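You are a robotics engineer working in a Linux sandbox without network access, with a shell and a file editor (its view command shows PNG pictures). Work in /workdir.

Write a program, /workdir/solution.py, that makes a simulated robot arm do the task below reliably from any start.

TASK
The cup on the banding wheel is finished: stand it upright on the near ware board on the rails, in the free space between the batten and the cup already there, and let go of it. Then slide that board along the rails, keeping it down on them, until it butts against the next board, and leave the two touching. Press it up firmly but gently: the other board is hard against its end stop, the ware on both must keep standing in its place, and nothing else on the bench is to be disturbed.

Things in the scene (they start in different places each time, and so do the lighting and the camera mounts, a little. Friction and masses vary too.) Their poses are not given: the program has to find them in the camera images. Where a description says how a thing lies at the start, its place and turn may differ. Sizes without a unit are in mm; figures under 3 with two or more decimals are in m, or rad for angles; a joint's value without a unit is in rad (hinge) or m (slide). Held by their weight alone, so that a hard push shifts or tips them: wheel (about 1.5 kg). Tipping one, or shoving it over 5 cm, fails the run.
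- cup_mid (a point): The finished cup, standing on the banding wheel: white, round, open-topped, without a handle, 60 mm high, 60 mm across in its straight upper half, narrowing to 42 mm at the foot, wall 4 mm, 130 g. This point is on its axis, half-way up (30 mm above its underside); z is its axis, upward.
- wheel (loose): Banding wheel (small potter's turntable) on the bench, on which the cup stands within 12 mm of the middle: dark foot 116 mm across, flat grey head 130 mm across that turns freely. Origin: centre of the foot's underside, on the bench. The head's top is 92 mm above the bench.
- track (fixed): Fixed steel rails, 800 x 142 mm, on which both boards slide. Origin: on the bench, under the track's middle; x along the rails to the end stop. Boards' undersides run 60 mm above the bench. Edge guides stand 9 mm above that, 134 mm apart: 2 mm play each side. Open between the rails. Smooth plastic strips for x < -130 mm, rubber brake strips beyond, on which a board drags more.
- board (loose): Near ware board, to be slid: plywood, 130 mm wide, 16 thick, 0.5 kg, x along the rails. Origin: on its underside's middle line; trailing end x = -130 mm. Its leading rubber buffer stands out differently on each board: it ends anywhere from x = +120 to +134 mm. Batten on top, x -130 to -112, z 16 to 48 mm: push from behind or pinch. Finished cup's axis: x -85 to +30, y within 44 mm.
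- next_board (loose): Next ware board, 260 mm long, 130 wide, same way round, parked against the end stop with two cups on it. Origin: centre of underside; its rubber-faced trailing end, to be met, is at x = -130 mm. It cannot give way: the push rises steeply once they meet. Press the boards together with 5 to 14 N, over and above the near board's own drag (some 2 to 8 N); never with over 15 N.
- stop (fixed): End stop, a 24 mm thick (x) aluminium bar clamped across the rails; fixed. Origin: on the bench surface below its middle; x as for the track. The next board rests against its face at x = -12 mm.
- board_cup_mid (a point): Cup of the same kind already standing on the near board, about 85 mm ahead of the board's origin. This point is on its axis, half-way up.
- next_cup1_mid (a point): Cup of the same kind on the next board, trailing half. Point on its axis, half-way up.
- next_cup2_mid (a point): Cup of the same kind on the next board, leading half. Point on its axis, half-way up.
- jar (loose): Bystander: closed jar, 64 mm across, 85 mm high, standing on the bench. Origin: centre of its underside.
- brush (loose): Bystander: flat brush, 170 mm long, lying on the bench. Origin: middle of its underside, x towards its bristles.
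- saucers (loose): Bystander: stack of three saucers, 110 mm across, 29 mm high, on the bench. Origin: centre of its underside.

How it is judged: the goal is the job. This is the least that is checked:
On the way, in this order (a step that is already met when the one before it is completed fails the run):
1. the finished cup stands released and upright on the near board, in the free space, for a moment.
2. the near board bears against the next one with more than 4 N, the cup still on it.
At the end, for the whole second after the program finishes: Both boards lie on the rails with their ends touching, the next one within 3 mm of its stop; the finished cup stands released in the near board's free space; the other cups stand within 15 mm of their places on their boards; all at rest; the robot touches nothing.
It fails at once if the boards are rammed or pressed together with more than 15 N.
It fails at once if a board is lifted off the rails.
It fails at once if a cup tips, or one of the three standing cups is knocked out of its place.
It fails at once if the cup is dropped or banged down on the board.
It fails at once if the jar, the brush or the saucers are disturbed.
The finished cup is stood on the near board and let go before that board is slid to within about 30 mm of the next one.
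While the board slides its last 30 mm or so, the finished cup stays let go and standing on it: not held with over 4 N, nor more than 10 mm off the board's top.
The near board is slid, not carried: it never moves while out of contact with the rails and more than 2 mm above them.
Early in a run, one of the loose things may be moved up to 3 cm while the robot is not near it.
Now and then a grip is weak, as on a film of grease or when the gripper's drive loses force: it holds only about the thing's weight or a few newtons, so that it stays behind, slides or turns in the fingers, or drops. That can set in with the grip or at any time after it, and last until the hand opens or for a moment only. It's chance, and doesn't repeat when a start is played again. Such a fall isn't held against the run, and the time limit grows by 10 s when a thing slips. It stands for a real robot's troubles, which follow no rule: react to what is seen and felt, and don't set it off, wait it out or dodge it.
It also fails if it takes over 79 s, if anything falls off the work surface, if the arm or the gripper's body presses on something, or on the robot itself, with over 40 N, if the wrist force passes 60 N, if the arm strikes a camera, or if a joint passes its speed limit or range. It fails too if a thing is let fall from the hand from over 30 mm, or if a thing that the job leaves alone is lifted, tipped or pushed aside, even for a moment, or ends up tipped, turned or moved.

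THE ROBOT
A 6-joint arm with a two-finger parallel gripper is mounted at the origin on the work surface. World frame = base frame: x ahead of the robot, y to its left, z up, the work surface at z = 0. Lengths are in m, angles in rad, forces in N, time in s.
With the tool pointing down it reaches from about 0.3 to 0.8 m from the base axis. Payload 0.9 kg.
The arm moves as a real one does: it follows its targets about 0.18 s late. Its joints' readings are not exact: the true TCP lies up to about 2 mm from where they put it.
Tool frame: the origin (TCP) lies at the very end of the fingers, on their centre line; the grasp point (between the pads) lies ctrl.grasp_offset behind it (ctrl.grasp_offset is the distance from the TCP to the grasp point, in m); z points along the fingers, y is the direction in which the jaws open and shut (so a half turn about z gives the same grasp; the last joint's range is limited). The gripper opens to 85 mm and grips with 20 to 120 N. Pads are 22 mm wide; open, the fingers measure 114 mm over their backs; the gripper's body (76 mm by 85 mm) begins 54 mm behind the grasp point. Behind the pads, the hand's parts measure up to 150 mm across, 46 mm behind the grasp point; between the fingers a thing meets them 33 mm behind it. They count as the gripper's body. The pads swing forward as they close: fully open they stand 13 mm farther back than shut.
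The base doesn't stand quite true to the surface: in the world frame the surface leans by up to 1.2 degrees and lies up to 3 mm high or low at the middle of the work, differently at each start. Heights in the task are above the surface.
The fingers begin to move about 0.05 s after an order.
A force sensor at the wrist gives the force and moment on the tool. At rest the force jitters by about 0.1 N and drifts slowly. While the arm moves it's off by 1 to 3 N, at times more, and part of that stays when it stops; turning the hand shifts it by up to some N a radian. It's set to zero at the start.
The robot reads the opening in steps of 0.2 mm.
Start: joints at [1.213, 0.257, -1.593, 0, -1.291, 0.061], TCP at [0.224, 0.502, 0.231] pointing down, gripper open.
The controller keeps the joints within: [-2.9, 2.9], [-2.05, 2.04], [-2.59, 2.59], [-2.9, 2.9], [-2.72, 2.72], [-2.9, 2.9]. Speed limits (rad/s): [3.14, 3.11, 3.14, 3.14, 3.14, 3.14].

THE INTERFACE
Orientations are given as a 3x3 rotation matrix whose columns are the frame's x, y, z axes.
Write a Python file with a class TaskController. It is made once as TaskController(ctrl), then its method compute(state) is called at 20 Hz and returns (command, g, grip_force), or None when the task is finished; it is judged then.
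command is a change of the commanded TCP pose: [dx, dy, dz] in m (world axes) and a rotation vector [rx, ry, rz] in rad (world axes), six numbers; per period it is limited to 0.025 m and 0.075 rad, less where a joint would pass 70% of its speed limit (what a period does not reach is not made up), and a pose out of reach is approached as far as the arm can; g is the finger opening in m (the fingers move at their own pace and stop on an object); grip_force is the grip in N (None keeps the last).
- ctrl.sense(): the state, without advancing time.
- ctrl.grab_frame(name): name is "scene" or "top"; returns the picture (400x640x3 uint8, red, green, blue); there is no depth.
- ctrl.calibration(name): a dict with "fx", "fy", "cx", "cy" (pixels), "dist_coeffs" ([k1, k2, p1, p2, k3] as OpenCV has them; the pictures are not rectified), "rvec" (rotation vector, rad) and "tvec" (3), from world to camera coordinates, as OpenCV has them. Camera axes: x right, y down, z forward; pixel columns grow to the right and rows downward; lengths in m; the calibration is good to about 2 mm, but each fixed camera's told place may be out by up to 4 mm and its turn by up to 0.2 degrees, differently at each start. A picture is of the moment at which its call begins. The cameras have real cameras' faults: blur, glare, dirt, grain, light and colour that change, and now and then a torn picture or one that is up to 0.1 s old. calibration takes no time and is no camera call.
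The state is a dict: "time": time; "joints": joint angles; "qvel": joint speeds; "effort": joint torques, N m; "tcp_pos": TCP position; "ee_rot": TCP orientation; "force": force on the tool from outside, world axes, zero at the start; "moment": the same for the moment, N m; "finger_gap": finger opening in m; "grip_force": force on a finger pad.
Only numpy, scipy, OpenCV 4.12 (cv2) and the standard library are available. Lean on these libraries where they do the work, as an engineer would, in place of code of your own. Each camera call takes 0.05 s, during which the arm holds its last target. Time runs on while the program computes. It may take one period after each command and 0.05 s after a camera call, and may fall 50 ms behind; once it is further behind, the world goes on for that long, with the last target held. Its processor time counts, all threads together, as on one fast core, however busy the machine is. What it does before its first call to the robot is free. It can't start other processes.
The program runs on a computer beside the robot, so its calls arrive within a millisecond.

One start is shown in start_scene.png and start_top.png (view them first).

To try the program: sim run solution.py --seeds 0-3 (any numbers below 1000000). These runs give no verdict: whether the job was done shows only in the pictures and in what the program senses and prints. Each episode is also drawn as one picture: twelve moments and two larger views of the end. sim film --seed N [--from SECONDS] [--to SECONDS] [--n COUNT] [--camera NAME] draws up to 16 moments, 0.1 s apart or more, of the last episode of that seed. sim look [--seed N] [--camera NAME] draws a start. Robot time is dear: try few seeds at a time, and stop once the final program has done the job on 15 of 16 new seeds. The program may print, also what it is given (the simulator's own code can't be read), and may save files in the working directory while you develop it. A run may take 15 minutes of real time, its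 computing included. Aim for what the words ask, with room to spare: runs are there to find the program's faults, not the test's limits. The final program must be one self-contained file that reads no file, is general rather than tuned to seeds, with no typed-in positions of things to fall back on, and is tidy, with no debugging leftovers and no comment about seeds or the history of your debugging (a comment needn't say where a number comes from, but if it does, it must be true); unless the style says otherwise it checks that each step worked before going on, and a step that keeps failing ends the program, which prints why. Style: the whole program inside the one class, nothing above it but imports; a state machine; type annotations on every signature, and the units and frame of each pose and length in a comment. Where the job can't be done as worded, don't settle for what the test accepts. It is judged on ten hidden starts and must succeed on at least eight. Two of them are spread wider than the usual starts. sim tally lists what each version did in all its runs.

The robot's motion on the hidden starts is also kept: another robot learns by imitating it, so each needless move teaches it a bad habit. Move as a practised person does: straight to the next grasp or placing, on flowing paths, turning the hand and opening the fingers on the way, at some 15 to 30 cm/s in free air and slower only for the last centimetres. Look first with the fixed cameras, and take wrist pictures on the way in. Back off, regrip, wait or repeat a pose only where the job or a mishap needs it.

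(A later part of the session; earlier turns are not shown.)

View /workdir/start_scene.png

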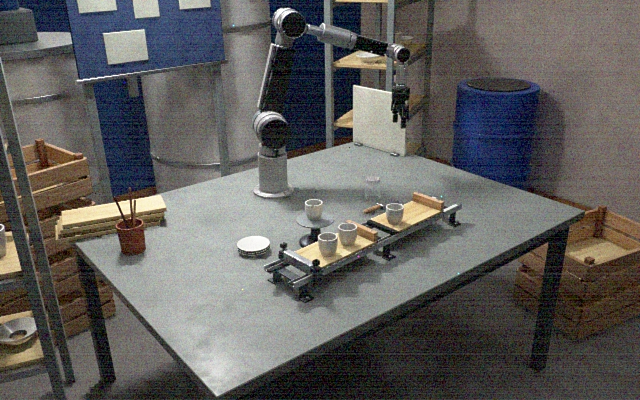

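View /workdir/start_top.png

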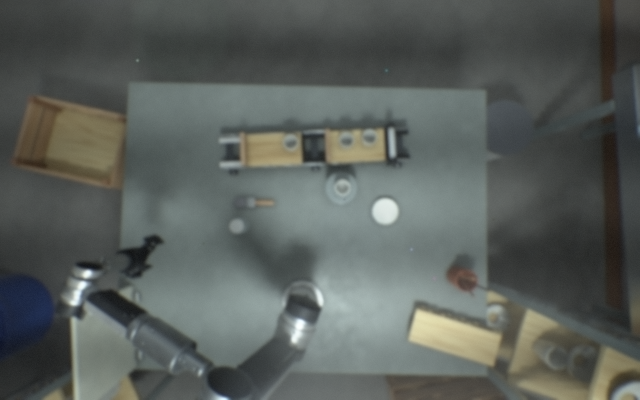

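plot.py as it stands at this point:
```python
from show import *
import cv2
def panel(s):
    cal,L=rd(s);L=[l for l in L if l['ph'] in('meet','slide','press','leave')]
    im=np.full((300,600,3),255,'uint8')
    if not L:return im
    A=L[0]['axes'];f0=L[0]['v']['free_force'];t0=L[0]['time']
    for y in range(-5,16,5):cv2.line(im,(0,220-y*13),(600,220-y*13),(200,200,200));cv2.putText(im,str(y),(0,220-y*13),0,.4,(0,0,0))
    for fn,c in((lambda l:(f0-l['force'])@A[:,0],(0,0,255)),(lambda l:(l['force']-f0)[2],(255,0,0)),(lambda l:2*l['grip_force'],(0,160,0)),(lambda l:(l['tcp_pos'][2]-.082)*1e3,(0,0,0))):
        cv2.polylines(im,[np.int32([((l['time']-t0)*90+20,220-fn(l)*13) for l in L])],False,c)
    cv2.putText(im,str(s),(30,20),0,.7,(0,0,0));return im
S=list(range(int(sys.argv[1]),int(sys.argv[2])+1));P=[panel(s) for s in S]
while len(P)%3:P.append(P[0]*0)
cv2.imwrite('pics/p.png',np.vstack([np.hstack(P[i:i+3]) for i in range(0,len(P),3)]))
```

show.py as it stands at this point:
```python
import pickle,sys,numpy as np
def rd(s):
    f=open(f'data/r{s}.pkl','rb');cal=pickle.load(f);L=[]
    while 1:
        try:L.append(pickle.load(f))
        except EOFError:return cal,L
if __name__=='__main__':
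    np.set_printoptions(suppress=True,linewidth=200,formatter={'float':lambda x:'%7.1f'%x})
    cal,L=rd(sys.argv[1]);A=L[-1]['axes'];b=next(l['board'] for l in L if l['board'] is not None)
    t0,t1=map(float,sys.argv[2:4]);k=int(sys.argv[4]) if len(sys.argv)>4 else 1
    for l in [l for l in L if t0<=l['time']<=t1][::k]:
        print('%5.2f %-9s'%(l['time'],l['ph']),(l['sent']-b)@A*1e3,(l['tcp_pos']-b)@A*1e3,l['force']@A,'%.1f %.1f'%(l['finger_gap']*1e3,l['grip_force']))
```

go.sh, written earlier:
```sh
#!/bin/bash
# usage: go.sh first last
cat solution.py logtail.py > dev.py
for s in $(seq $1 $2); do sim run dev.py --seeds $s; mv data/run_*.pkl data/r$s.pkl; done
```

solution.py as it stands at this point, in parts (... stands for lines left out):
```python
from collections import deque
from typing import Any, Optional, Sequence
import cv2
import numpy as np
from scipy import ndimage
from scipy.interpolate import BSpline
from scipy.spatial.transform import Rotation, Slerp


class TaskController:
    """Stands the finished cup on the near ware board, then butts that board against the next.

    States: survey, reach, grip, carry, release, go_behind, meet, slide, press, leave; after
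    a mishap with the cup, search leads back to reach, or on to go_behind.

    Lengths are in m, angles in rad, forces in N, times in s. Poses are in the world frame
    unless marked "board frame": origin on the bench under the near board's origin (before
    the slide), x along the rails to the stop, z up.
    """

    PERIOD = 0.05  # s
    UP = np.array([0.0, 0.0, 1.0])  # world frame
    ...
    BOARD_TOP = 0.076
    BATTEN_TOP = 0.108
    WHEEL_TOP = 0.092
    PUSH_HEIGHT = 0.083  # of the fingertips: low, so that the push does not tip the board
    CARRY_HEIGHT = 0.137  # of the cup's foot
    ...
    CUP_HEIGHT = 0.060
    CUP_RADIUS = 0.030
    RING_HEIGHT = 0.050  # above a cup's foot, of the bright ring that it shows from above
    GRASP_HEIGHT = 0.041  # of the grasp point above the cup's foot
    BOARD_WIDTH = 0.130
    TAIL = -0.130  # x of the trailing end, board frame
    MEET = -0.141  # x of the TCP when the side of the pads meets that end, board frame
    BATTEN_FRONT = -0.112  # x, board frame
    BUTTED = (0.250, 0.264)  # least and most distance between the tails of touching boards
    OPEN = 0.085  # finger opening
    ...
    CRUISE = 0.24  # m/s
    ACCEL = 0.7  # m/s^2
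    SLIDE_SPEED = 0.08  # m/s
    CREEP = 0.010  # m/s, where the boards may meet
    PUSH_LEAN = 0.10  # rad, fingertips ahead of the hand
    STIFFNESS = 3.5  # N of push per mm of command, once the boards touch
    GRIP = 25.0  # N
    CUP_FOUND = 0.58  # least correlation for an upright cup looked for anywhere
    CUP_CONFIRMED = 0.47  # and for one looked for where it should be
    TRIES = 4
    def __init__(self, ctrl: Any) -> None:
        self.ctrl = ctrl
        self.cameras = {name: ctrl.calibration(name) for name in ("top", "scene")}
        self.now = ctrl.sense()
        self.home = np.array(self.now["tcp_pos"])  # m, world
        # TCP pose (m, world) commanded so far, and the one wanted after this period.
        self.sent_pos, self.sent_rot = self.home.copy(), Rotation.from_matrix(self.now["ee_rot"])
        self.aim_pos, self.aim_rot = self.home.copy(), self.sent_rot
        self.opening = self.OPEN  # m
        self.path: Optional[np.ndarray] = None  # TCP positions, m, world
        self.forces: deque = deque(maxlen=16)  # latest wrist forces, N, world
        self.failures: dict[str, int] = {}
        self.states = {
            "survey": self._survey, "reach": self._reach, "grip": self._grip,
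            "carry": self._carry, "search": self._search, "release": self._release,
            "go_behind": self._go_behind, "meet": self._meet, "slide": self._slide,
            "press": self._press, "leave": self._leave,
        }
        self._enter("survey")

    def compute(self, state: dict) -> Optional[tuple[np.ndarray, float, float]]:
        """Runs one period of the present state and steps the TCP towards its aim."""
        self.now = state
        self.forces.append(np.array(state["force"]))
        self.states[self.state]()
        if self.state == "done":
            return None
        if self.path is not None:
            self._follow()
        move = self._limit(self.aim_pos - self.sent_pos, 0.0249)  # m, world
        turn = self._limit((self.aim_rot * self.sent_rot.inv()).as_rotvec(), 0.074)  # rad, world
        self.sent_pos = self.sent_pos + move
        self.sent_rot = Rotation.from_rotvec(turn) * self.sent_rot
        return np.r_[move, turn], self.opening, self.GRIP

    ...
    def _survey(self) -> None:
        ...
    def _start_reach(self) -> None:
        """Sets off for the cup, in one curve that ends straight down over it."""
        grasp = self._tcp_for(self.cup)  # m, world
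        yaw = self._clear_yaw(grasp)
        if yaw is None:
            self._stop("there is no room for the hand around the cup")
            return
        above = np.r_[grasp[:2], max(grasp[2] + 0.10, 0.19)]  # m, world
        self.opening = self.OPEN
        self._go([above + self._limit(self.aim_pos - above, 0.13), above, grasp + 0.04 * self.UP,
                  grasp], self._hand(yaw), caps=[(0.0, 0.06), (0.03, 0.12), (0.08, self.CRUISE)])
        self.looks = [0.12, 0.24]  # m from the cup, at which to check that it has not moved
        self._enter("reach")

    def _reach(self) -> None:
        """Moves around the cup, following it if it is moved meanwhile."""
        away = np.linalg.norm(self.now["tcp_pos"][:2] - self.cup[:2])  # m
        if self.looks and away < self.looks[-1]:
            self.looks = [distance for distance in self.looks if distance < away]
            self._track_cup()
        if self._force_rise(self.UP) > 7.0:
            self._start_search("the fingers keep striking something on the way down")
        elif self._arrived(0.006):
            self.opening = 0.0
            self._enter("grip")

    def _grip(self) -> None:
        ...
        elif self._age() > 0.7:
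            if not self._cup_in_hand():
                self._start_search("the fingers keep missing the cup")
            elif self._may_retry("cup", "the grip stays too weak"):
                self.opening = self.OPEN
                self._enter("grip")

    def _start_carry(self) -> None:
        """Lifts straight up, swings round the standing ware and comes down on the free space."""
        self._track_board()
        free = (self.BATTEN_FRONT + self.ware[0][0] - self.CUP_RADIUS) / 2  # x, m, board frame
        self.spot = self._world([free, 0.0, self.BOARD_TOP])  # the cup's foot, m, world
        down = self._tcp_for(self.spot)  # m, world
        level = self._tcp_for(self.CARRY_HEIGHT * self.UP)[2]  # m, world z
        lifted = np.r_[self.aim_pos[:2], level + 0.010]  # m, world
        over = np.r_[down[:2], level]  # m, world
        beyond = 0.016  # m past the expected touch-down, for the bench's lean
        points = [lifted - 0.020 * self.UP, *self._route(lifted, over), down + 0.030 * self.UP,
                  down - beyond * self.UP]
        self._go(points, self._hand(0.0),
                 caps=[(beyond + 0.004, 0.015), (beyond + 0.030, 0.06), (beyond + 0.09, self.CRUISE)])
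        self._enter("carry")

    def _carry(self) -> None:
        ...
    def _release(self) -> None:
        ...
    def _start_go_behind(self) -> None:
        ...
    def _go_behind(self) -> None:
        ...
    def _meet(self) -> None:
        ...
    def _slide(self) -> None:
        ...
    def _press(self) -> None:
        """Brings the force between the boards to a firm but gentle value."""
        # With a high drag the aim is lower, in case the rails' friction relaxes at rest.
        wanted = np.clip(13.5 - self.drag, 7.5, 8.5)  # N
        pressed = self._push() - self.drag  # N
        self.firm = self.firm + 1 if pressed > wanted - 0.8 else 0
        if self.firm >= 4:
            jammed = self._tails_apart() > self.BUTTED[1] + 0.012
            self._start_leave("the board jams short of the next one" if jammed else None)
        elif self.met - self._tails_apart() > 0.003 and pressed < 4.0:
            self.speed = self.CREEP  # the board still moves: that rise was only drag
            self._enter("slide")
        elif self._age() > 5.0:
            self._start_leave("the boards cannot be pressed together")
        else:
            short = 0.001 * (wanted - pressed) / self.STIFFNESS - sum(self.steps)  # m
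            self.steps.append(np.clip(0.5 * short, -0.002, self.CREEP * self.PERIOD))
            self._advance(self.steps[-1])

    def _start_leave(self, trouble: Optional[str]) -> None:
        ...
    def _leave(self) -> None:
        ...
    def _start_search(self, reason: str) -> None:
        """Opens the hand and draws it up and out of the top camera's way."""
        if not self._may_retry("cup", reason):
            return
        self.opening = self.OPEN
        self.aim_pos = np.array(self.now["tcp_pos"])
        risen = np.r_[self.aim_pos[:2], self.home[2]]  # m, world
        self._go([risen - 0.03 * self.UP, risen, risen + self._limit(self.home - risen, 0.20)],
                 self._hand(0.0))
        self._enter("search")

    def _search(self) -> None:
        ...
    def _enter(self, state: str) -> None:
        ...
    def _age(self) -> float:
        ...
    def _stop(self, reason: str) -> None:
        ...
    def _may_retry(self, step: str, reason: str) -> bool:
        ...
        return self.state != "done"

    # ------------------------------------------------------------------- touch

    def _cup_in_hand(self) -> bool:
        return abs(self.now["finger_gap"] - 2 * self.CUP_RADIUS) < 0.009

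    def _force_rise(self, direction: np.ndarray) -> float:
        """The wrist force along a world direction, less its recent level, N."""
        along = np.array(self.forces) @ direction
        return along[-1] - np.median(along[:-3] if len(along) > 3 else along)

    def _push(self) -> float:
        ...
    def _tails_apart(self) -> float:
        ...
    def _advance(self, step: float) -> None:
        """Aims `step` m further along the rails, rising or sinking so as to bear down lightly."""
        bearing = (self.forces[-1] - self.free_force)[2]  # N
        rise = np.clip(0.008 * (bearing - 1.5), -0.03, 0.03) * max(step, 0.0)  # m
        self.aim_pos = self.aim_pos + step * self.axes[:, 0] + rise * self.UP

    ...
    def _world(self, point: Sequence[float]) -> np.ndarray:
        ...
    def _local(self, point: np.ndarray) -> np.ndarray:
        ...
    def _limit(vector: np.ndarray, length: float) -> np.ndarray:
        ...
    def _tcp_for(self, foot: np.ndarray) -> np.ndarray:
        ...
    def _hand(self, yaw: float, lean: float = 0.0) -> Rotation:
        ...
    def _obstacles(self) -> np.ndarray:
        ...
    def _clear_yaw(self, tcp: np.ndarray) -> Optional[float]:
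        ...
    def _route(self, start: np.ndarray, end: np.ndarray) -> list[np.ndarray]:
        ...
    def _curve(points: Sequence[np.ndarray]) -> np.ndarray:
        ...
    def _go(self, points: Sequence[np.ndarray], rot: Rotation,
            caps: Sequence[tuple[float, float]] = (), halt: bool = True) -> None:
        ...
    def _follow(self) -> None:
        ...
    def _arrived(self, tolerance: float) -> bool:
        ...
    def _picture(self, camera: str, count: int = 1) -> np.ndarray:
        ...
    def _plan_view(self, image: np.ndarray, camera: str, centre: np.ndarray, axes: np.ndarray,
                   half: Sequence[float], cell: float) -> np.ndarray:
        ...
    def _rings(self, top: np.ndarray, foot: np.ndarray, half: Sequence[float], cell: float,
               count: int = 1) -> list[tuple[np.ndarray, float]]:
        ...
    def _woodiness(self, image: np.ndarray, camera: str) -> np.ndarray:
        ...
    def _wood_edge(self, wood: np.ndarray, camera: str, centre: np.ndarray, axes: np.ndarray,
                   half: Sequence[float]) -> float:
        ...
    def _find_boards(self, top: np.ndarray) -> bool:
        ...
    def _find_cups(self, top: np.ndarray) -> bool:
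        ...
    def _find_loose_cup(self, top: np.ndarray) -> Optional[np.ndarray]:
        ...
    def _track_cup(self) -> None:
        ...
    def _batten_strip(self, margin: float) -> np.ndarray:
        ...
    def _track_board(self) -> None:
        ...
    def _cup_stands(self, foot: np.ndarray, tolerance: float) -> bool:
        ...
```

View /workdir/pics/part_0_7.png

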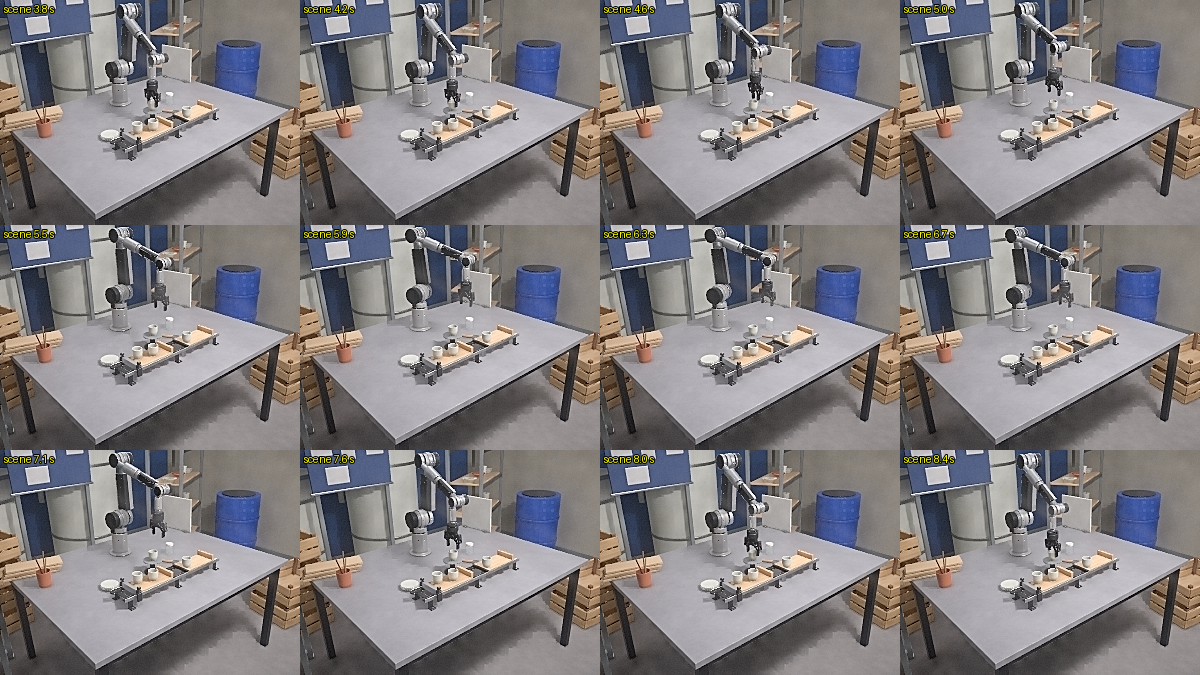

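```bash
cd /workdir; python - <<'E'
s=open('solution.py').read()
def R(a,b):
    global s
    assert s.count(a)==1,a
    s=s.replace(a,b)
a=s.index('    def _grip');b=s.index('    def _start_carry')
s=s[:a]+'''    def _start_grip(self) -> None:
        self.opening, self.squeeze = 0.0, self.GRIP
        self._enter("grip")

    def _grip(self) -> None:
        """Closes on the cup and checks the hold."""
        if self._age() > 0.3 and self._cup_in_hand() and not self._grip_weak():
            self._start_carry()
        elif self._age() > 0.7:
            if self._cup_in_hand():
                self._start_regrip()
            else:
                self._start_search("the fingers keep missing the cup")

    def _start_regrip(self) -> None:
        """Takes a weakly held cup back down to where it stood."""
        if self._may_retry("cup", "the grip keeps going weak"):
            self.aim_pos[2] = min(self.aim_pos[2], self.now["tcp_pos"][2] + 0.005)
            self._go([self._tcp_for(self.cup)], self.aim_rot, caps=[(0.0, 0.03), (0.02, 0.08)])
            self._enter("regrip")

    def _regrip(self) -> None:
        """Lets go once the cup is down, and closes on it afresh."""
        if self.opening > 0.0:
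            if self._arrived(0.003) and self.now["finger_gap"] > self.OPEN - 0.006:
                self._start_grip()
            elif self._age() > 4.0 or self._force_rise(self.UP) > 15.0:
                self._start_search("the cup cannot be gripped afresh")
        elif not self._cup_in_hand():
            self._start_search("the cup keeps slipping out of the fingers")
        elif self._arrived(0.003) or (self._age() > 0.25 and self.forces[-1][2] > 5.0):
            self.opening = self.OPEN

'''+s[b:]
R('''        elif self._arrived(0.006):
            self.opening = 0.0
            self._enter("grip")
''','''        elif self._arrived(0.006):
            self._start_grip()
''')
R('''            self.opening = self.OPEN
            self._enter("release")
''','''            self.opening = self.OPEN
            self._enter("release")
        elif self._grip_weak():
            self.squeeze = 2 * self.GRIP
            if np.linalg.norm(self.aim_pos[:2] - self.cup[:2]) < 0.02:
                self._start_regrip()
''')
R('''    def _force_rise''','''    def _grip_weak(self) -> bool:
        return self.now["grip_force"] < 0.5 * self.GRIP

    def _force_rise''')
R('self.opening, self.GRIP\n','self.opening, self.squeeze\n')
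R('''        self.opening = self.OPEN  # m
''','''        self.opening, self.squeeze = self.OPEN, self.GRIP  # m, N
''')
R('''"carry": self._carry, "search": self._search, "release": self._release,
            "go_behind": self._go_behind, "meet": self._meet, "slide": self._slide,
            "press": self._press, "leave": self._leave,''','''"carry": self._carry, "release": self._release, "go_behind": self._go_behind,
            "meet": self._meet, "slide": self._slide, "press": self._press, "leave": self._leave,
            "regrip": self._regrip, "search": self._search,''')
R('''press, leave; after
    a mishap with the cup, search leads back to reach, or on to go_behind.''','''press, leave. A weak
    grip leads by regrip back to grip; a lost cup by search back to reach, or on to go_behind.''')
R('''        self.aim_pos = np.array(self.now["tcp_pos"])
        risen''','''        self.aim_pos[2] = max(self.aim_pos[2], self.now["tcp_pos"][2])
        risen''')
R('''        rise = np.clip(0.008 * (bearing - 1.5), -0.03, 0.03) * max(step, 0.0)  # m
''','''        rise = np.clip(3e-5 * (bearing - 2.0), -1.5e-4, 0.5e-4)  # m
''')
R('''            self._advance(self.steps[-1])''','''            self.aim_pos = self.aim_pos + self.steps[-1] * self.axes[:, 0]''')
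open('solution.py','w').write(s)
E
sed -i 's/^for s in.*/for s in $(seq $1 $2); do sim run dev.py --seeds $s | grep -v -e "1 run" -e printed -e drawn | sed "s|(forces smoothed.*limit)||"; mv data\/run_*.pkl data\/r$s.pkl; done/' go.sh; ./go.sh 13 24; python plot.py 13 24
```

View /workdir/pics/p.png

```text
seed 13: ran (18.15 s)
  peaks : {'wrist_N': 15.77, 'joint_speed': 0.25}
    0.00>reach [ring [0. 0.] 0.83] [ring [0. 0.] 0.77] 4.05>grip [tail 0 1.00] 4.40>carry 8.45>release (dz 2.1) [tail -9 0.94] [tail -11 0.92] 8.65>go_behind [ring [2. 0.] 0.82] 10.40>meet 11.35>slide 15.05>press 15.75>leave (touch -131 apart 258 drag 4.3) [ring [ 0. -2.] 0.82] [ring [ -2. -12.] 0.87] Done: the cup stands on the near board and the boards are butted.
    16.75>done 
seed 14: ran (16.65 s)
  peaks : {'wrist_N': 16.25, 'joint_speed': 0.3}
    0.00>reach [ring [-1.  0.] 0.89] [ring [ 0. -1.] 0.88] 3.80>grip [tail -10 0.99] [tail -2 0.99] 4.15>carry 7.65>release (dz 0.5) [tail -14 0.96] [tail -16 0.95] 7.80>go_behind [ring [0. 0.] 0.79] 9.60>meet 10.80>slide 13.60>press 14.20>leave (touch -141 apart 255 drag 5.0) [ring [-6. 14.] 0.41] [ring [-6. 14.] 0.4] [ring [-6. 14.] 0.4] Stopped in state 'leave': the boards are butted, but the ware is not seen in its place.
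    15.20>done 
seed 15: ran (15.6 s)
  peaks : {'wrist_N': 14.66, 'joint_speed': 0.25}
    0.00>reach [ring [0. 0.] 0.84] [ring [0. 0.] 0.83] 3.85>grip [tail 0 1.00] 4.15>carry 7.15>release (dz 8.8) [tail -5 0.95] 7.35>go_behind [ring [2. 2.] 0.75] 9.00>meet 9.80>slide 12.50>press 13.20>leave (touch -136 apart 259 drag 3.5) [ring [2. 2.] 0.75] [ring [-2.  0.] 0.82] Done: the cup stands on the near board and the boards are butted.
    14.20>done 
seed 16: ran (15.4 s)
  peaks : {'wrist_N': 15.59, 'joint_speed': 0.29}
    0.00>reach [ring [0. 0.] 0.86] [ring [0. 0.] 0.86] 3.50>grip [tail 0 1.00] 3.85>carry 7.25>release (dz -1.7) [tail -4 0.98] 7.40>go_behind [ring [-2. -2.] 0.72] 9.10>meet 9.75>slide 12.45>press 13.00>leave (touch -142 apart 260 drag 4.2) [ring [-2.  0.] 0.77] [ring [2. 2.] 0.8] Done: the cup stands on the near board and the boards are butted.
    14.00>done 
seed 17: ran (16.9 s)
  peaks : {'wrist_N': 15.25, 'joint_speed': 0.29}
    0.00>reach [ring [0. 0.] 0.9] [ring [0. 0.] 0.86] 3.90>grip [tail 0 1.00] 4.20>carry 7.15>release (dz 5.8) [tail -1 1.00] 7.30>go_behind [ring [-8.  0.] 0.8] 8.95>meet 9.75>slide 13.95>press 14.50>leave (touch -136 apart 247 drag 4.8) [ring [-4.  0.] 0.82] [ring [2. 0.] 0.78] Done: the cup stands on the near board and the boards are butted.
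    15.50>done 
seed 18: ran (15.5 s)
  peaks : {'wrist_N': 18.87, 'joint_speed': 0.27}
    0.00>reach [ring [0. 0.] 0.85] [ring [0. 0.] 0.83] 3.90>grip [tail -1 0.99] 4.20>carry 7.50>release (dz 5.7) [tail -6 0.95] 7.65>go_behind [ring [0. 0.] 0.76] 9.30>meet 10.05>slide 12.30>press 13.10>leave (touch -138 apart 259 drag 3.2) [ring [-2.  0.] 0.72] [ring [0. 2.] 0.73] Done: the cup stands on the near board and the boards are butted.
    14.10>done 
seed 19: ran (15.6 s)
  peaks : {'wrist_N': 13.65, 'joint_speed': 0.28}
    0.00>reach [ring [0. 0.] 0.89] [ring [0. 0.] 0.88] 3.55>grip [tail 0 1.00] 3.85>carry 6.75>release (dz 5.2) [tail -2 0.98] 6.95>go_behind [ring [2. 0.] 0.71] 8.65>meet 9.45>slide 12.60>press 13.20>leave (touch -136 apart 256 drag 5.2) [ring [0. 0.] 0.71] [ring [-2.  4.] 0.72] Done: the cup stands on the near board and the boards are butted.
    14.20>done 
seed 20: ran (15.85 s)
  peaks : {'wrist_N': 16.21, 'joint_speed': 0.28}
    0.00>reach [ring [0. 0.] 0.86] [ring [0. 0.] 0.85] 3.70>grip [tail 1 1.00] 4.05>carry 7.40>release (dz -0.1) [tail -4 0.96] 7.60>go_behind [ring [-2. -2.] 0.75] 9.30>meet 9.95>slide 12.85>press 13.45>leave (touch -142 apart 256 drag 2.8) [ring [-2.  0.] 0.73] [ring [2. 2.] 0.72] Done: the cup stands on the near board and the boards are butted.
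    14.45>done 
seed 21: ran (15.65 s)
  peaks : {'wrist_N': 18.65, 'joint_speed': 0.28}
    0.00>reach [ring [0. 0.] 0.88] [ring [0. 0.] 0.88] 3.55>grip [tail 0 1.00] 3.85>carry 7.45>release (dz -4.8) [tail -2 0.95] 7.65>go_behind [ring [6. 0.] 0.68] 9.30>meet 10.05>slide 12.55>press 13.25>leave (touch -138 apart 255 drag 5.0) [ring [4. 2.] 0.58] [ring [-2.  0.] 0.6] Done: the cup stands on the near board and the boards are butted.
    14.25>done 
seed 22: ran (15.9 s)
  peaks : {'wrist_N': 16.08, 'joint_speed': 0.28}
    0.00>reach [ring [-1.  0.] 0.79] [ring [-1.  0.] 0.79] 3.60>grip [tail 0 1.00] 3.95>carry 7.50>release (dz -1.8) [tail -2 0.98] 7.70>go_behind [ring [0. 0.] 0.57] 9.45>meet 10.10>slide 12.75>press 13.40>leave (touch -142 apart 258 drag 3.6) [ring [0. 2.] 0.58] [ring [-2. 10.] 0.42] [ring [-2. 10.] 0.42] [ring [-2. 10.] 0.41] Stopped in state 'leave': the boards are butted, but the ware is not seen in its place.
    14.40>done 
seed 23: ran (14.85 s)
  peaks : {'wrist_N': 46.39, 'joint_speed': 0.34}
    0.00>reach [ring [0. 0.] 0.87] [ring [ 0. -1.] 0.83] 3.40>grip [tail 0 1.00] 3.70>carry 5.70>release (dz 62.4) [tail -2 0.98] 5.90>go_behind 7.75>search [tail -5 0.85] [ring [ 87. 147.] 0.68] [ring [-10.  -3.] 0.76] [ring [-6. -2.] 0.73] [ring [11.  3.] 0.57] [tail -5 0.86] [ring [ 87. 147.] 0.68] [ring [-10.  -3.] 0.76] [ring [-6. -2.] 0.73] [ring [11.  3.] 0.57] [ring [-13.  12.] 0.65] [ring [-9.  8.] 0.64] [ring [ 10. -14.] 0.54] Stopped in state 'search': there is no room for the hand around the cup.
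    13.35>done 
seed 24: ran (15.35 s)
  peaks : {'wrist_N': 17.98, 'joint_speed': 0.29}
    0.00>reach [ring [0. 0.] 0.87] [ring [1. 0.] 0.77] 3.35>grip [tail 1 1.00] 3.70>carry 6.35>release (dz 5.8) [tail -1 1.00] 6.50>go_behind [ring [-4.  0.] 0.76] 8.20>meet 9.15>slide 12.00>press 12.95>leave (touch -130 apart 261 drag 5.1) [ring [-4.  0.] 0.64] [ring [2. 4.] 0.77] Done: the cup stands on the near board and the boards are butted.
    13.95>done
```

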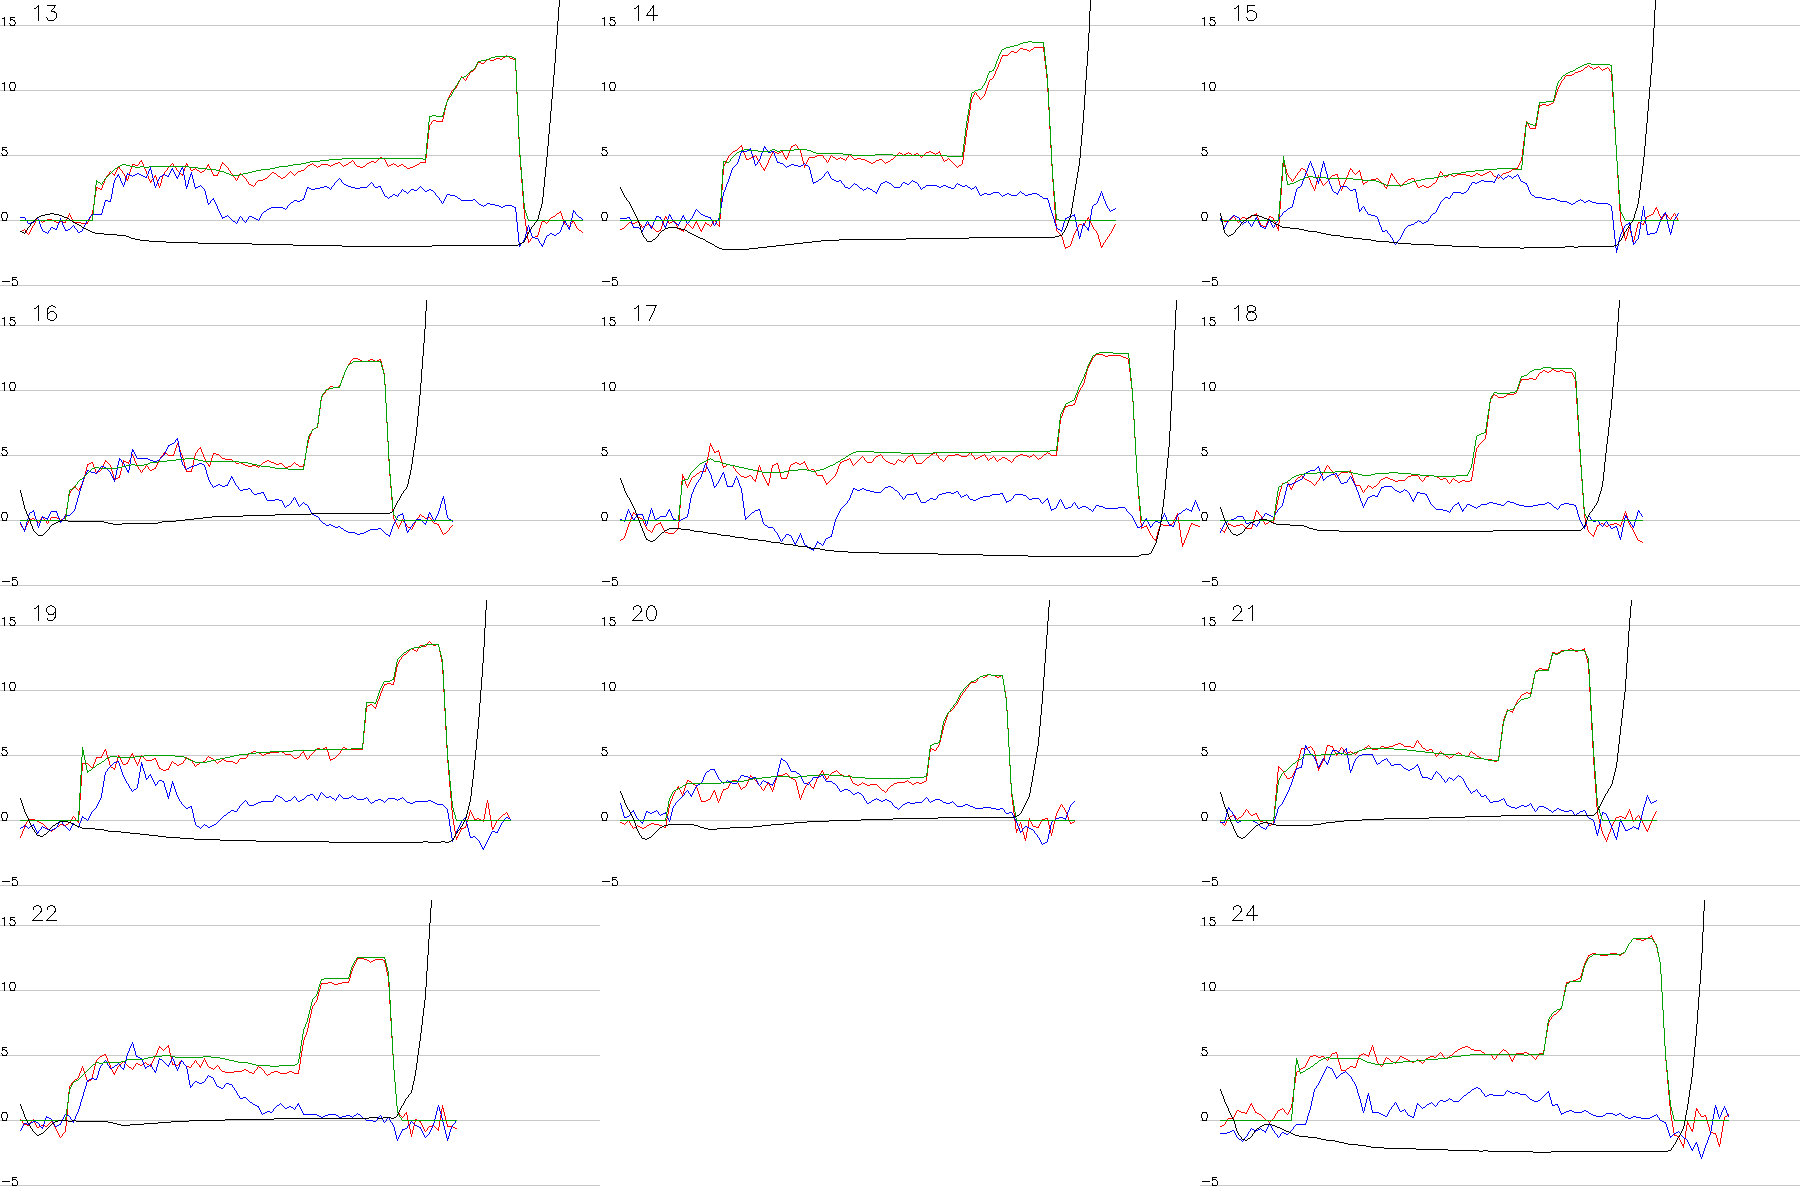

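```bash
cd /workdir; f(){ python show.py $@ | awk '{gsub(/ +/," ");gsub(/\[ /,"[");print}'; echo; }; f 23 3.6 6.2; f 23 7.4 8; sim film --seed 23 --from 4.6 --to 8 --n 12
python - <<'E'
from show import *
import cv2
R=[]
for s in (13,14,22,23):
    cal,L=rd(s);P=[p for l in L for p in l['pics'] if p[1]=='scene'];T=[p for l in L for p in l['pics'] if p[1]=='top']
    R.append(np.hstack([cv2.resize(p[2][150:270,330:490,::-1],None,fx=3,fy=3,interpolation=cv2.INTER_CUBIC) for p in (P[0],P[1],P[-1])]+[cv2.resize(T[-1][2][90:210,210:370,::-1],None,fx=3,fy=3,interpolation=cv2.INTER_CUBIC)]))
cv2.imwrite('pics/r.png',np.vstack(R))
E
```

View /workdir/pics/r.png

```text
 3.60 grip [285.2 128.6 114.3] [284.7 128.2 115.7] [0.1 0.5 0.3] 65.7 0.0
 3.65 grip [285.2 128.6 114.3] [284.8 128.1 115.6] [-1.9 0.9 4.4] 58.5 4.1
 3.70 grip [285.2 128.6 115.8] [284.9 127.8 115.7] [1.2 1.6 13.7] 58.1 29.3
 3.80 carry [285.2 128.6 118.9] [284.9 127.8 115.7] [1.2 1.6 13.6] 58.1 29.2
 3.85 carry [285.2 128.6 123.8] [284.9 127.8 115.7] [1.2 1.4 13.6] 58.1 29.2
 3.90 carry [285.2 128.6 130.5] [284.9 127.8 115.7] [1.2 1.7 13.4] 58.1 29.2
 3.95 carry [285.2 128.6 138.9] [284.8 128.0 115.8] [-0.4 -1.1 3.1] 58.1 28.1
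 4.00 carry [285.2 128.6 149.0] [284.6 130.0 116.4] [-0.6 1.0 -2.4] 58.1 27.4
 4.05 carry [284.7 128.5 160.7] [284.4 131.7 119.4] [-0.5 1.0 -2.1] 58.1 27.4
 4.10 carry [273.6 127.2 164.5] [284.4 131.7 125.6] [0.5 1.1 -2.2] 58.1 27.4
 4.15 carry [261.7 125.9 165.8] [284.5 130.8 134.2] [-0.5 -0.9 -0.8] 58.1 27.4
 4.20 carry [249.8 124.6 166.4] [284.3 129.8 143.5] [2.2 -0.7 -1.1] 58.1 27.4
 4.25 carry [237.9 123.2 166.7] [281.5 128.6 151.6] [2.7 0.2 -1.3] 58.1 27.5
 4.30 carry [226.0 121.9 166.7] [275.1 127.3 157.4] [0.0 -0.1 -1.8] 58.1 27.5
 4.35 carry [214.0 120.5 166.6] [266.2 126.0 161.0] [-0.1 0.5 -1.0] 58.1 27.4
 4.40 carry [202.1 119.2 166.4] [255.8 124.9 163.2] [-0.7 0.5 -2.0] 58.1 27.4
 4.45 carry [190.2 117.8 166.0] [244.6 123.6 165.2] [-0.7 1.7 -2.2] 58.1 27.4
 4.50 carry [178.3 116.5 165.6] [233.1 122.1 166.8] [-0.0 0.7 0.2] 58.1 27.4
 4.55 carry [166.4 114.8 165.2] [221.3 120.6 167.7] [0.1 -0.0 -0.6] 58.1 27.4
 4.60 carry [154.6 112.8 164.8] [209.4 119.2 167.9] [1.0 -0.0 -3.0] 58.1 27.4
 4.65 carry [142.8 110.4 164.4] [197.6 117.9 167.7] [1.1 0.1 -1.8] 58.1 27.4
 4.70 carry [131.2 107.6 164.0] [185.7 116.4 167.4] [0.8 -0.8 -2.1] 58.1 27.4
 4.75 carry [119.6 104.3 163.6] [173.9 114.7 167.1] [1.4 -0.4 0.2] 58.1 27.4
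 4.80 carry [108.3 100.5 163.3] [162.1 112.7 166.8] [1.2 0.1 -1.7] 58.1 27.4
 4.85 carry [97.1 96.1 162.9] [150.3 110.4 166.5] [2.1 1.9 -3.2] 58.1 27.4
 4.90 carry [86.2 91.1 162.5] [138.7 107.6 166.2] [-0.4 1.2 -0.9] 58.1 27.4
 4.95 carry [75.7 85.4 162.1] [127.2 104.4 165.9] [0.0 1.9 0.0] 58.1 27.4
 5.00 carry [65.5 79.0 161.8] [115.8 100.7 165.6] [1.7 -1.3 -0.1] 58.1 27.4
 5.05 carry [55.9 71.8 161.5] [104.6 96.5 165.3] [2.1 0.1 -0.3] 58.1 27.4
 5.10 carry [46.9 63.9 161.2] [93.7 91.7 165.0] [1.8 1.1 0.1] 58.1 27.4
 5.15 carry [38.6 55.3 160.9] [83.0 86.2 164.7] [0.9 1.2 -1.6] 58.1 27.4
 5.20 carry [30.9 46.1 160.5] [72.8 80.0 164.5] [2.0 -0.3 -4.1] 58.1 27.4
 5.25 carry [23.2 36.9 159.9] [63.0 73.2 164.2] [-0.2 -0.5 -2.4] 58.1 27.4
 5.30 carry [15.6 27.7 158.9] [53.8 65.6 164.0] [-0.4 1.0 -0.8] 58.1 27.4
 5.35 carry [8.8 19.6 157.5] [45.1 57.4 163.7] [1.3 0.4 -0.9] 58.1 27.4
 5.40 carry [3.0 12.6 155.6] [36.9 48.7 163.3] [-1.1 -0.4 -1.0] 58.1 27.4
 5.45 carry [-1.9 6.8 153.1] [29.0 39.9 162.6] [-0.6 -1.0 -2.0] 58.1 27.4
 5.50 carry [-5.6 2.3 149.7] [21.5 31.2 162.5] [1.6 1.7 10.9] 58.1 28.8
 5.55 carry [-7.5 0.0 144.7] [14.5 22.7 162.5] [2.1 4.5 19.4] 58.1 29.3
 5.60 carry [-7.5 0.0 139.6] [8.4 15.2 162.3] [2.4 5.7 27.7] 58.1 29.9
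 5.65 carry [-7.5 0.0 135.3] [3.0 8.9 161.8] [2.5 9.7 38.4] 58.1 29.1
 5.70 carry [-7.5 0.0 160.2] [-2.2 4.0 160.7] [-2.5 8.4 47.8] 58.3 30.0
 5.75 release [-7.5 0.0 160.7] [-7.1 0.6 159.0] [-7.3 5.4 39.3] 58.3 29.4
 5.80 release [-7.5 0.0 160.7] [-6.4 -0.2 152.9] [0.1 -0.1 0.0] 64.0 0.0
 5.85 release [-7.5 0.0 160.7] [-5.4 1.1 150.6] [0.9 0.3 -1.4] 71.0 0.0
 5.90 release [-7.6 0.0 162.0] [-5.4 1.2 153.1] [0.7 0.7 1.3] 77.8 0.0
 6.00 go_behind [-8.0 0.0 165.0] [-5.9 -0.2 157.4] [0.4 0.4 1.0] 85.0 0.0
 6.05 go_behind [-9.5 0.0 169.5] [-5.9 -0.1 158.3] [0.3 1.1 0.2] 85.0 0.1
 6.10 go_behind [-13.2 0.0 174.8] [-6.1 0.1 159.1] [0.2 0.8 0.1] 85.0 0.0
 6.15 go_behind [-19.5 0.0 180.1] [-6.4 0.2 160.9] [0.2 0.1 0.4] 85.0 0.0
 6.20 go_behind [-27.4 0.0 184.3] [-7.4 0.2 164.1] [0.6 -0.4 0.2] 85.0 0.0

 7.40 go_behind [-168.4 0.0 108.8] [-169.9 -1.0 145.2] [1.0 -0.8 -0.2] 0.0 0.0
 7.45 go_behind [-167.7 0.0 103.6] [-169.9 -1.2 136.7] [1.5 -0.7 -1.2] 0.0 0.0
 7.50 go_behind [-166.8 0.0 99.0] [-169.5 -1.0 128.5] [1.5 -0.7 -0.8] 0.0 0.0
 7.55 go_behind [-165.8 0.0 94.9] [-169.1 -0.7 121.0] [0.5 -0.5 -1.0] 0.0 0.0
 7.60 go_behind [-164.6 0.0 91.4] [-168.8 -0.3 114.4] [0.1 -1.3 -0.4] 0.0 0.0
 7.65 go_behind [-163.2 0.0 88.4] [-168.5 0.1 108.5] [0.5 -1.9 -0.6] 0.0 0.0
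 7.70 go_behind [-161.6 0.0 86.0] [-168.1 0.5 103.4] [0.5 -0.8 -0.7] 0.0 0.0
 7.75 go_behind [-161.6 0.0 101.6] [-167.8 0.6 100.0] [1.4 4.9 36.9] -0.0 18.5
 7.80 search [-161.6 0.0 104.7] [-167.8 0.5 99.8] [-0.6 10.7 43.7] -0.0 22.6
 7.85 search [-161.6 0.0 109.7] [-168.0 -0.9 100.2] [0.6 -0.6 29.0] 5.5 14.3
 7.90 search [-161.6 0.0 116.4] [-167.6 -2.5 100.6] [-4.1 -4.3 12.7] 13.1 6.4
 7.95 search [-161.6 0.0 124.8] [-166.4 -2.4 100.8] [-0.5 -2.9 2.0] 20.8 1.1
 8.00 search [-161.6 0.0 135.0] [-164.2 -0.2 101.6] [0.9 -0.4 -0.3] 28.2 0.0

picture: /workdir/pics/part_1_23.png
```

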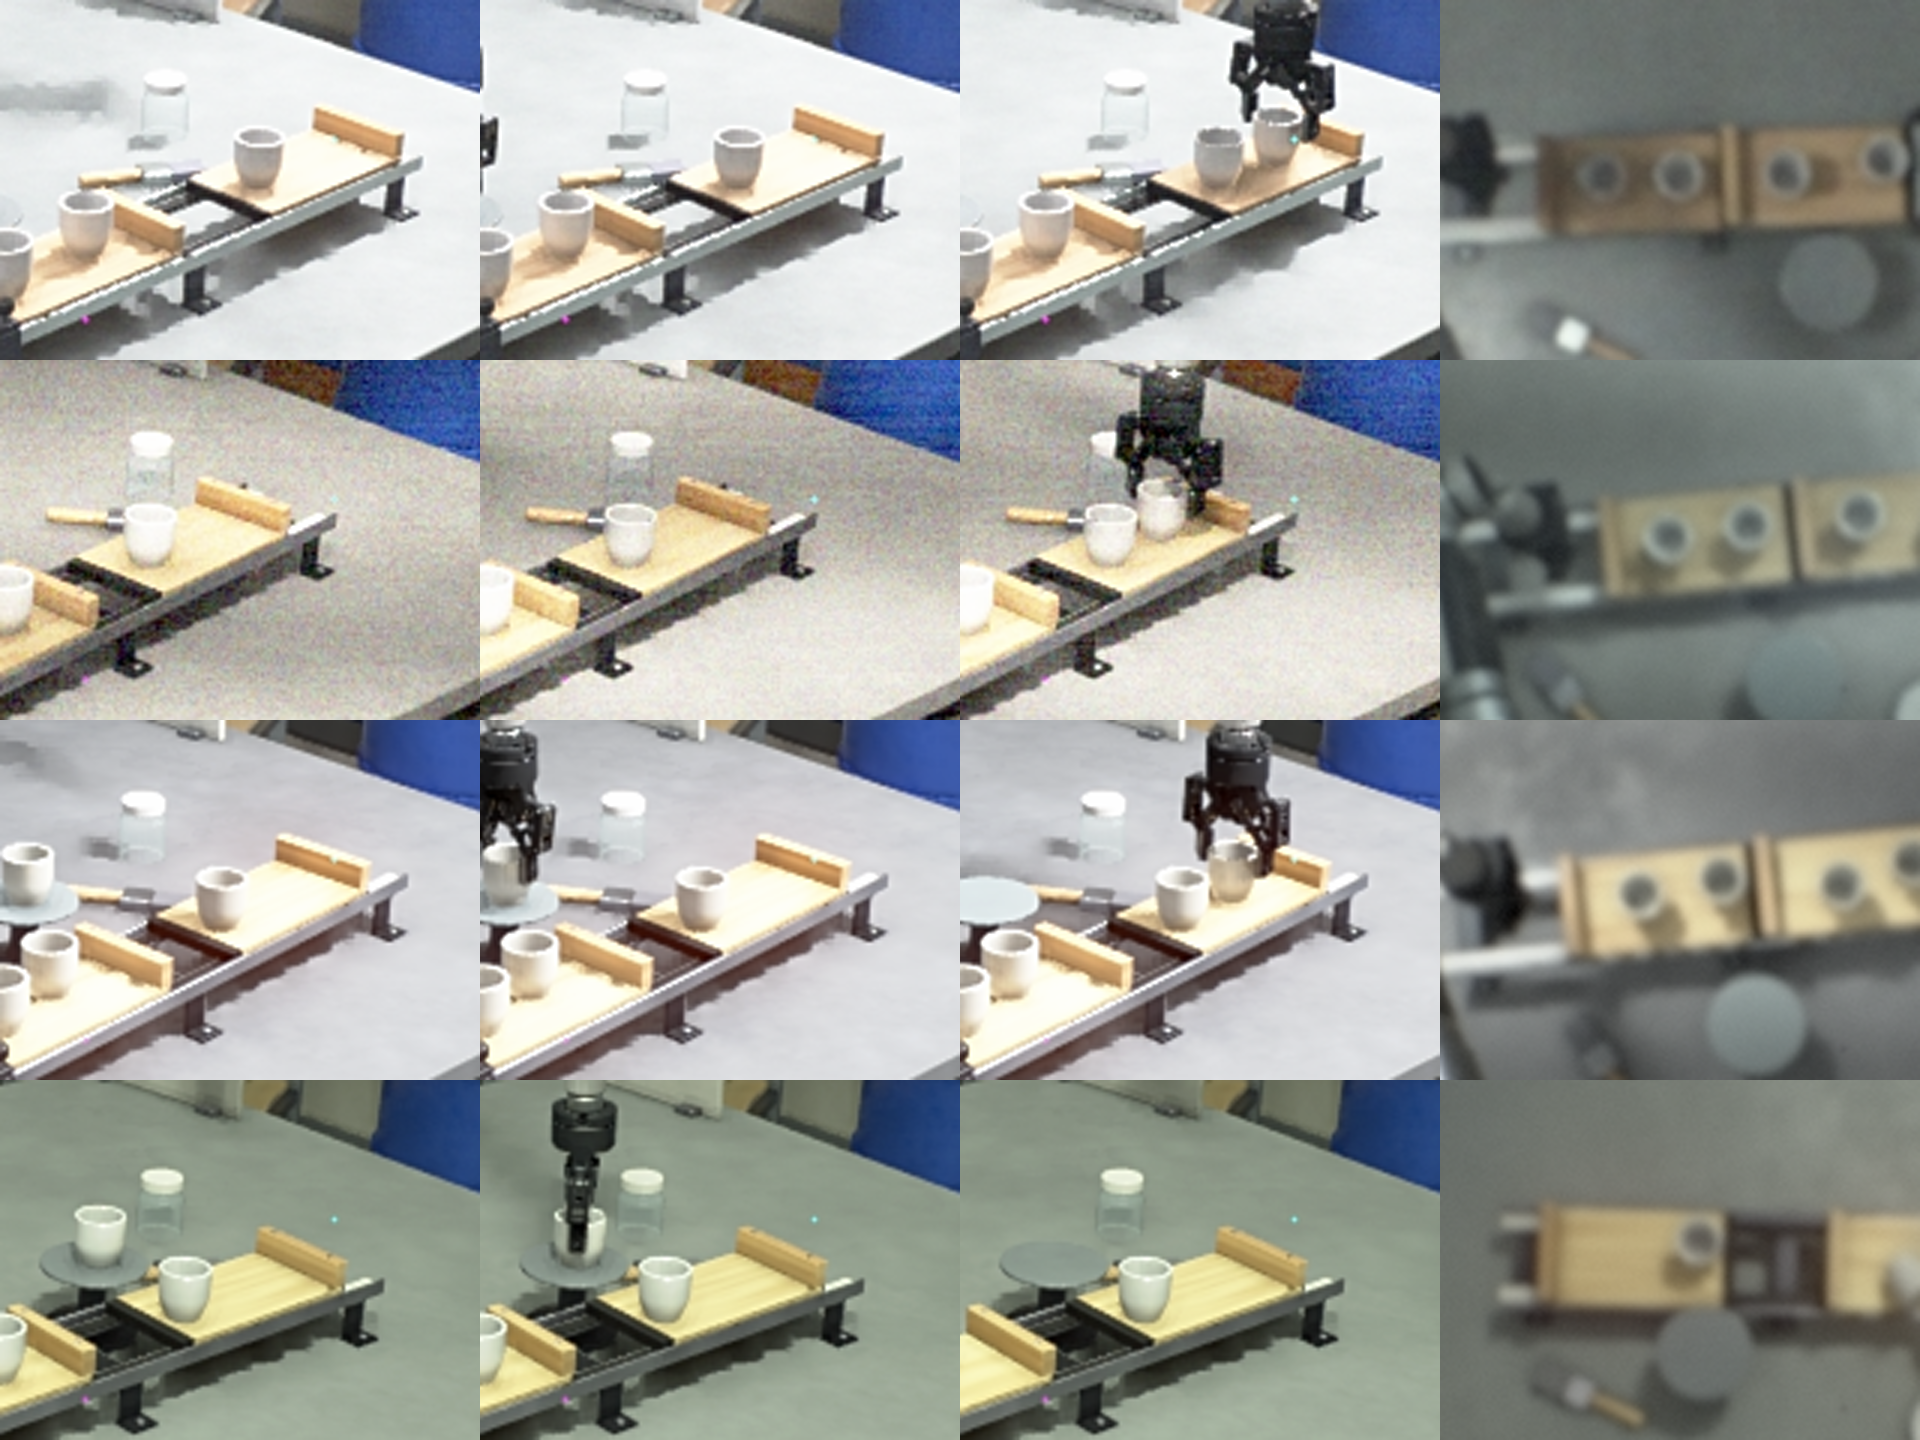

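```bash
cd /workdir; python - <<'E'
from show import *
import cv2,pickle,solution
cal,L=rd(23);T=[p[2] for l in L for p in l['pics'] if p[1]=='top']
cv2.imwrite('pics/r.png',cv2.resize(T[0][60:260,170:490,::-1],None,fx=4,fy=4,interpolation=cv2.INTER_CUBIC))
t=solution.TaskController.__new__(solution.TaskController);t.cameras=cal
top=np.float32(np.median(T[:3],0))
for f,s in t._rings(top,np.array([.5,0,.08]),(.33,.55),.003,8):print(f.round(3),round(s,2))
print(L[0]['board'],L[0]['v'])
E
```

View /workdir/pics/r.png

```text
[0.506 0.036 0.08 ] 0.83
[0.647 0.036 0.08 ] 0.75
[ 0.641 -0.228  0.08 ] 0.58
[ 0.755 -0.312  0.08 ] 0.54
[ 0.65  -0.333  0.08 ] 0.53
[ 0.494 -0.369  0.08 ] 0.46
[0.599 0.036 0.08 ] 0.46
[0.425 0.006 0.08 ] 0.45
[ 0.63198617 -0.25099698  0.        ] {'cup': array([0.503, 0.034, 0.092]), 'spot': None, 'pitch': np.float64(0.38699651071359403), 'touch': None, 'drag': None, 'free_force': None, 'ware': array([[ 0.12694518, -0.03606386,  0.076     ],
       [ 0.28796925, -0.01784935,  0.076     ],
       [ 0.28804685,  0.0331506 ,  0.076     ]])}
```

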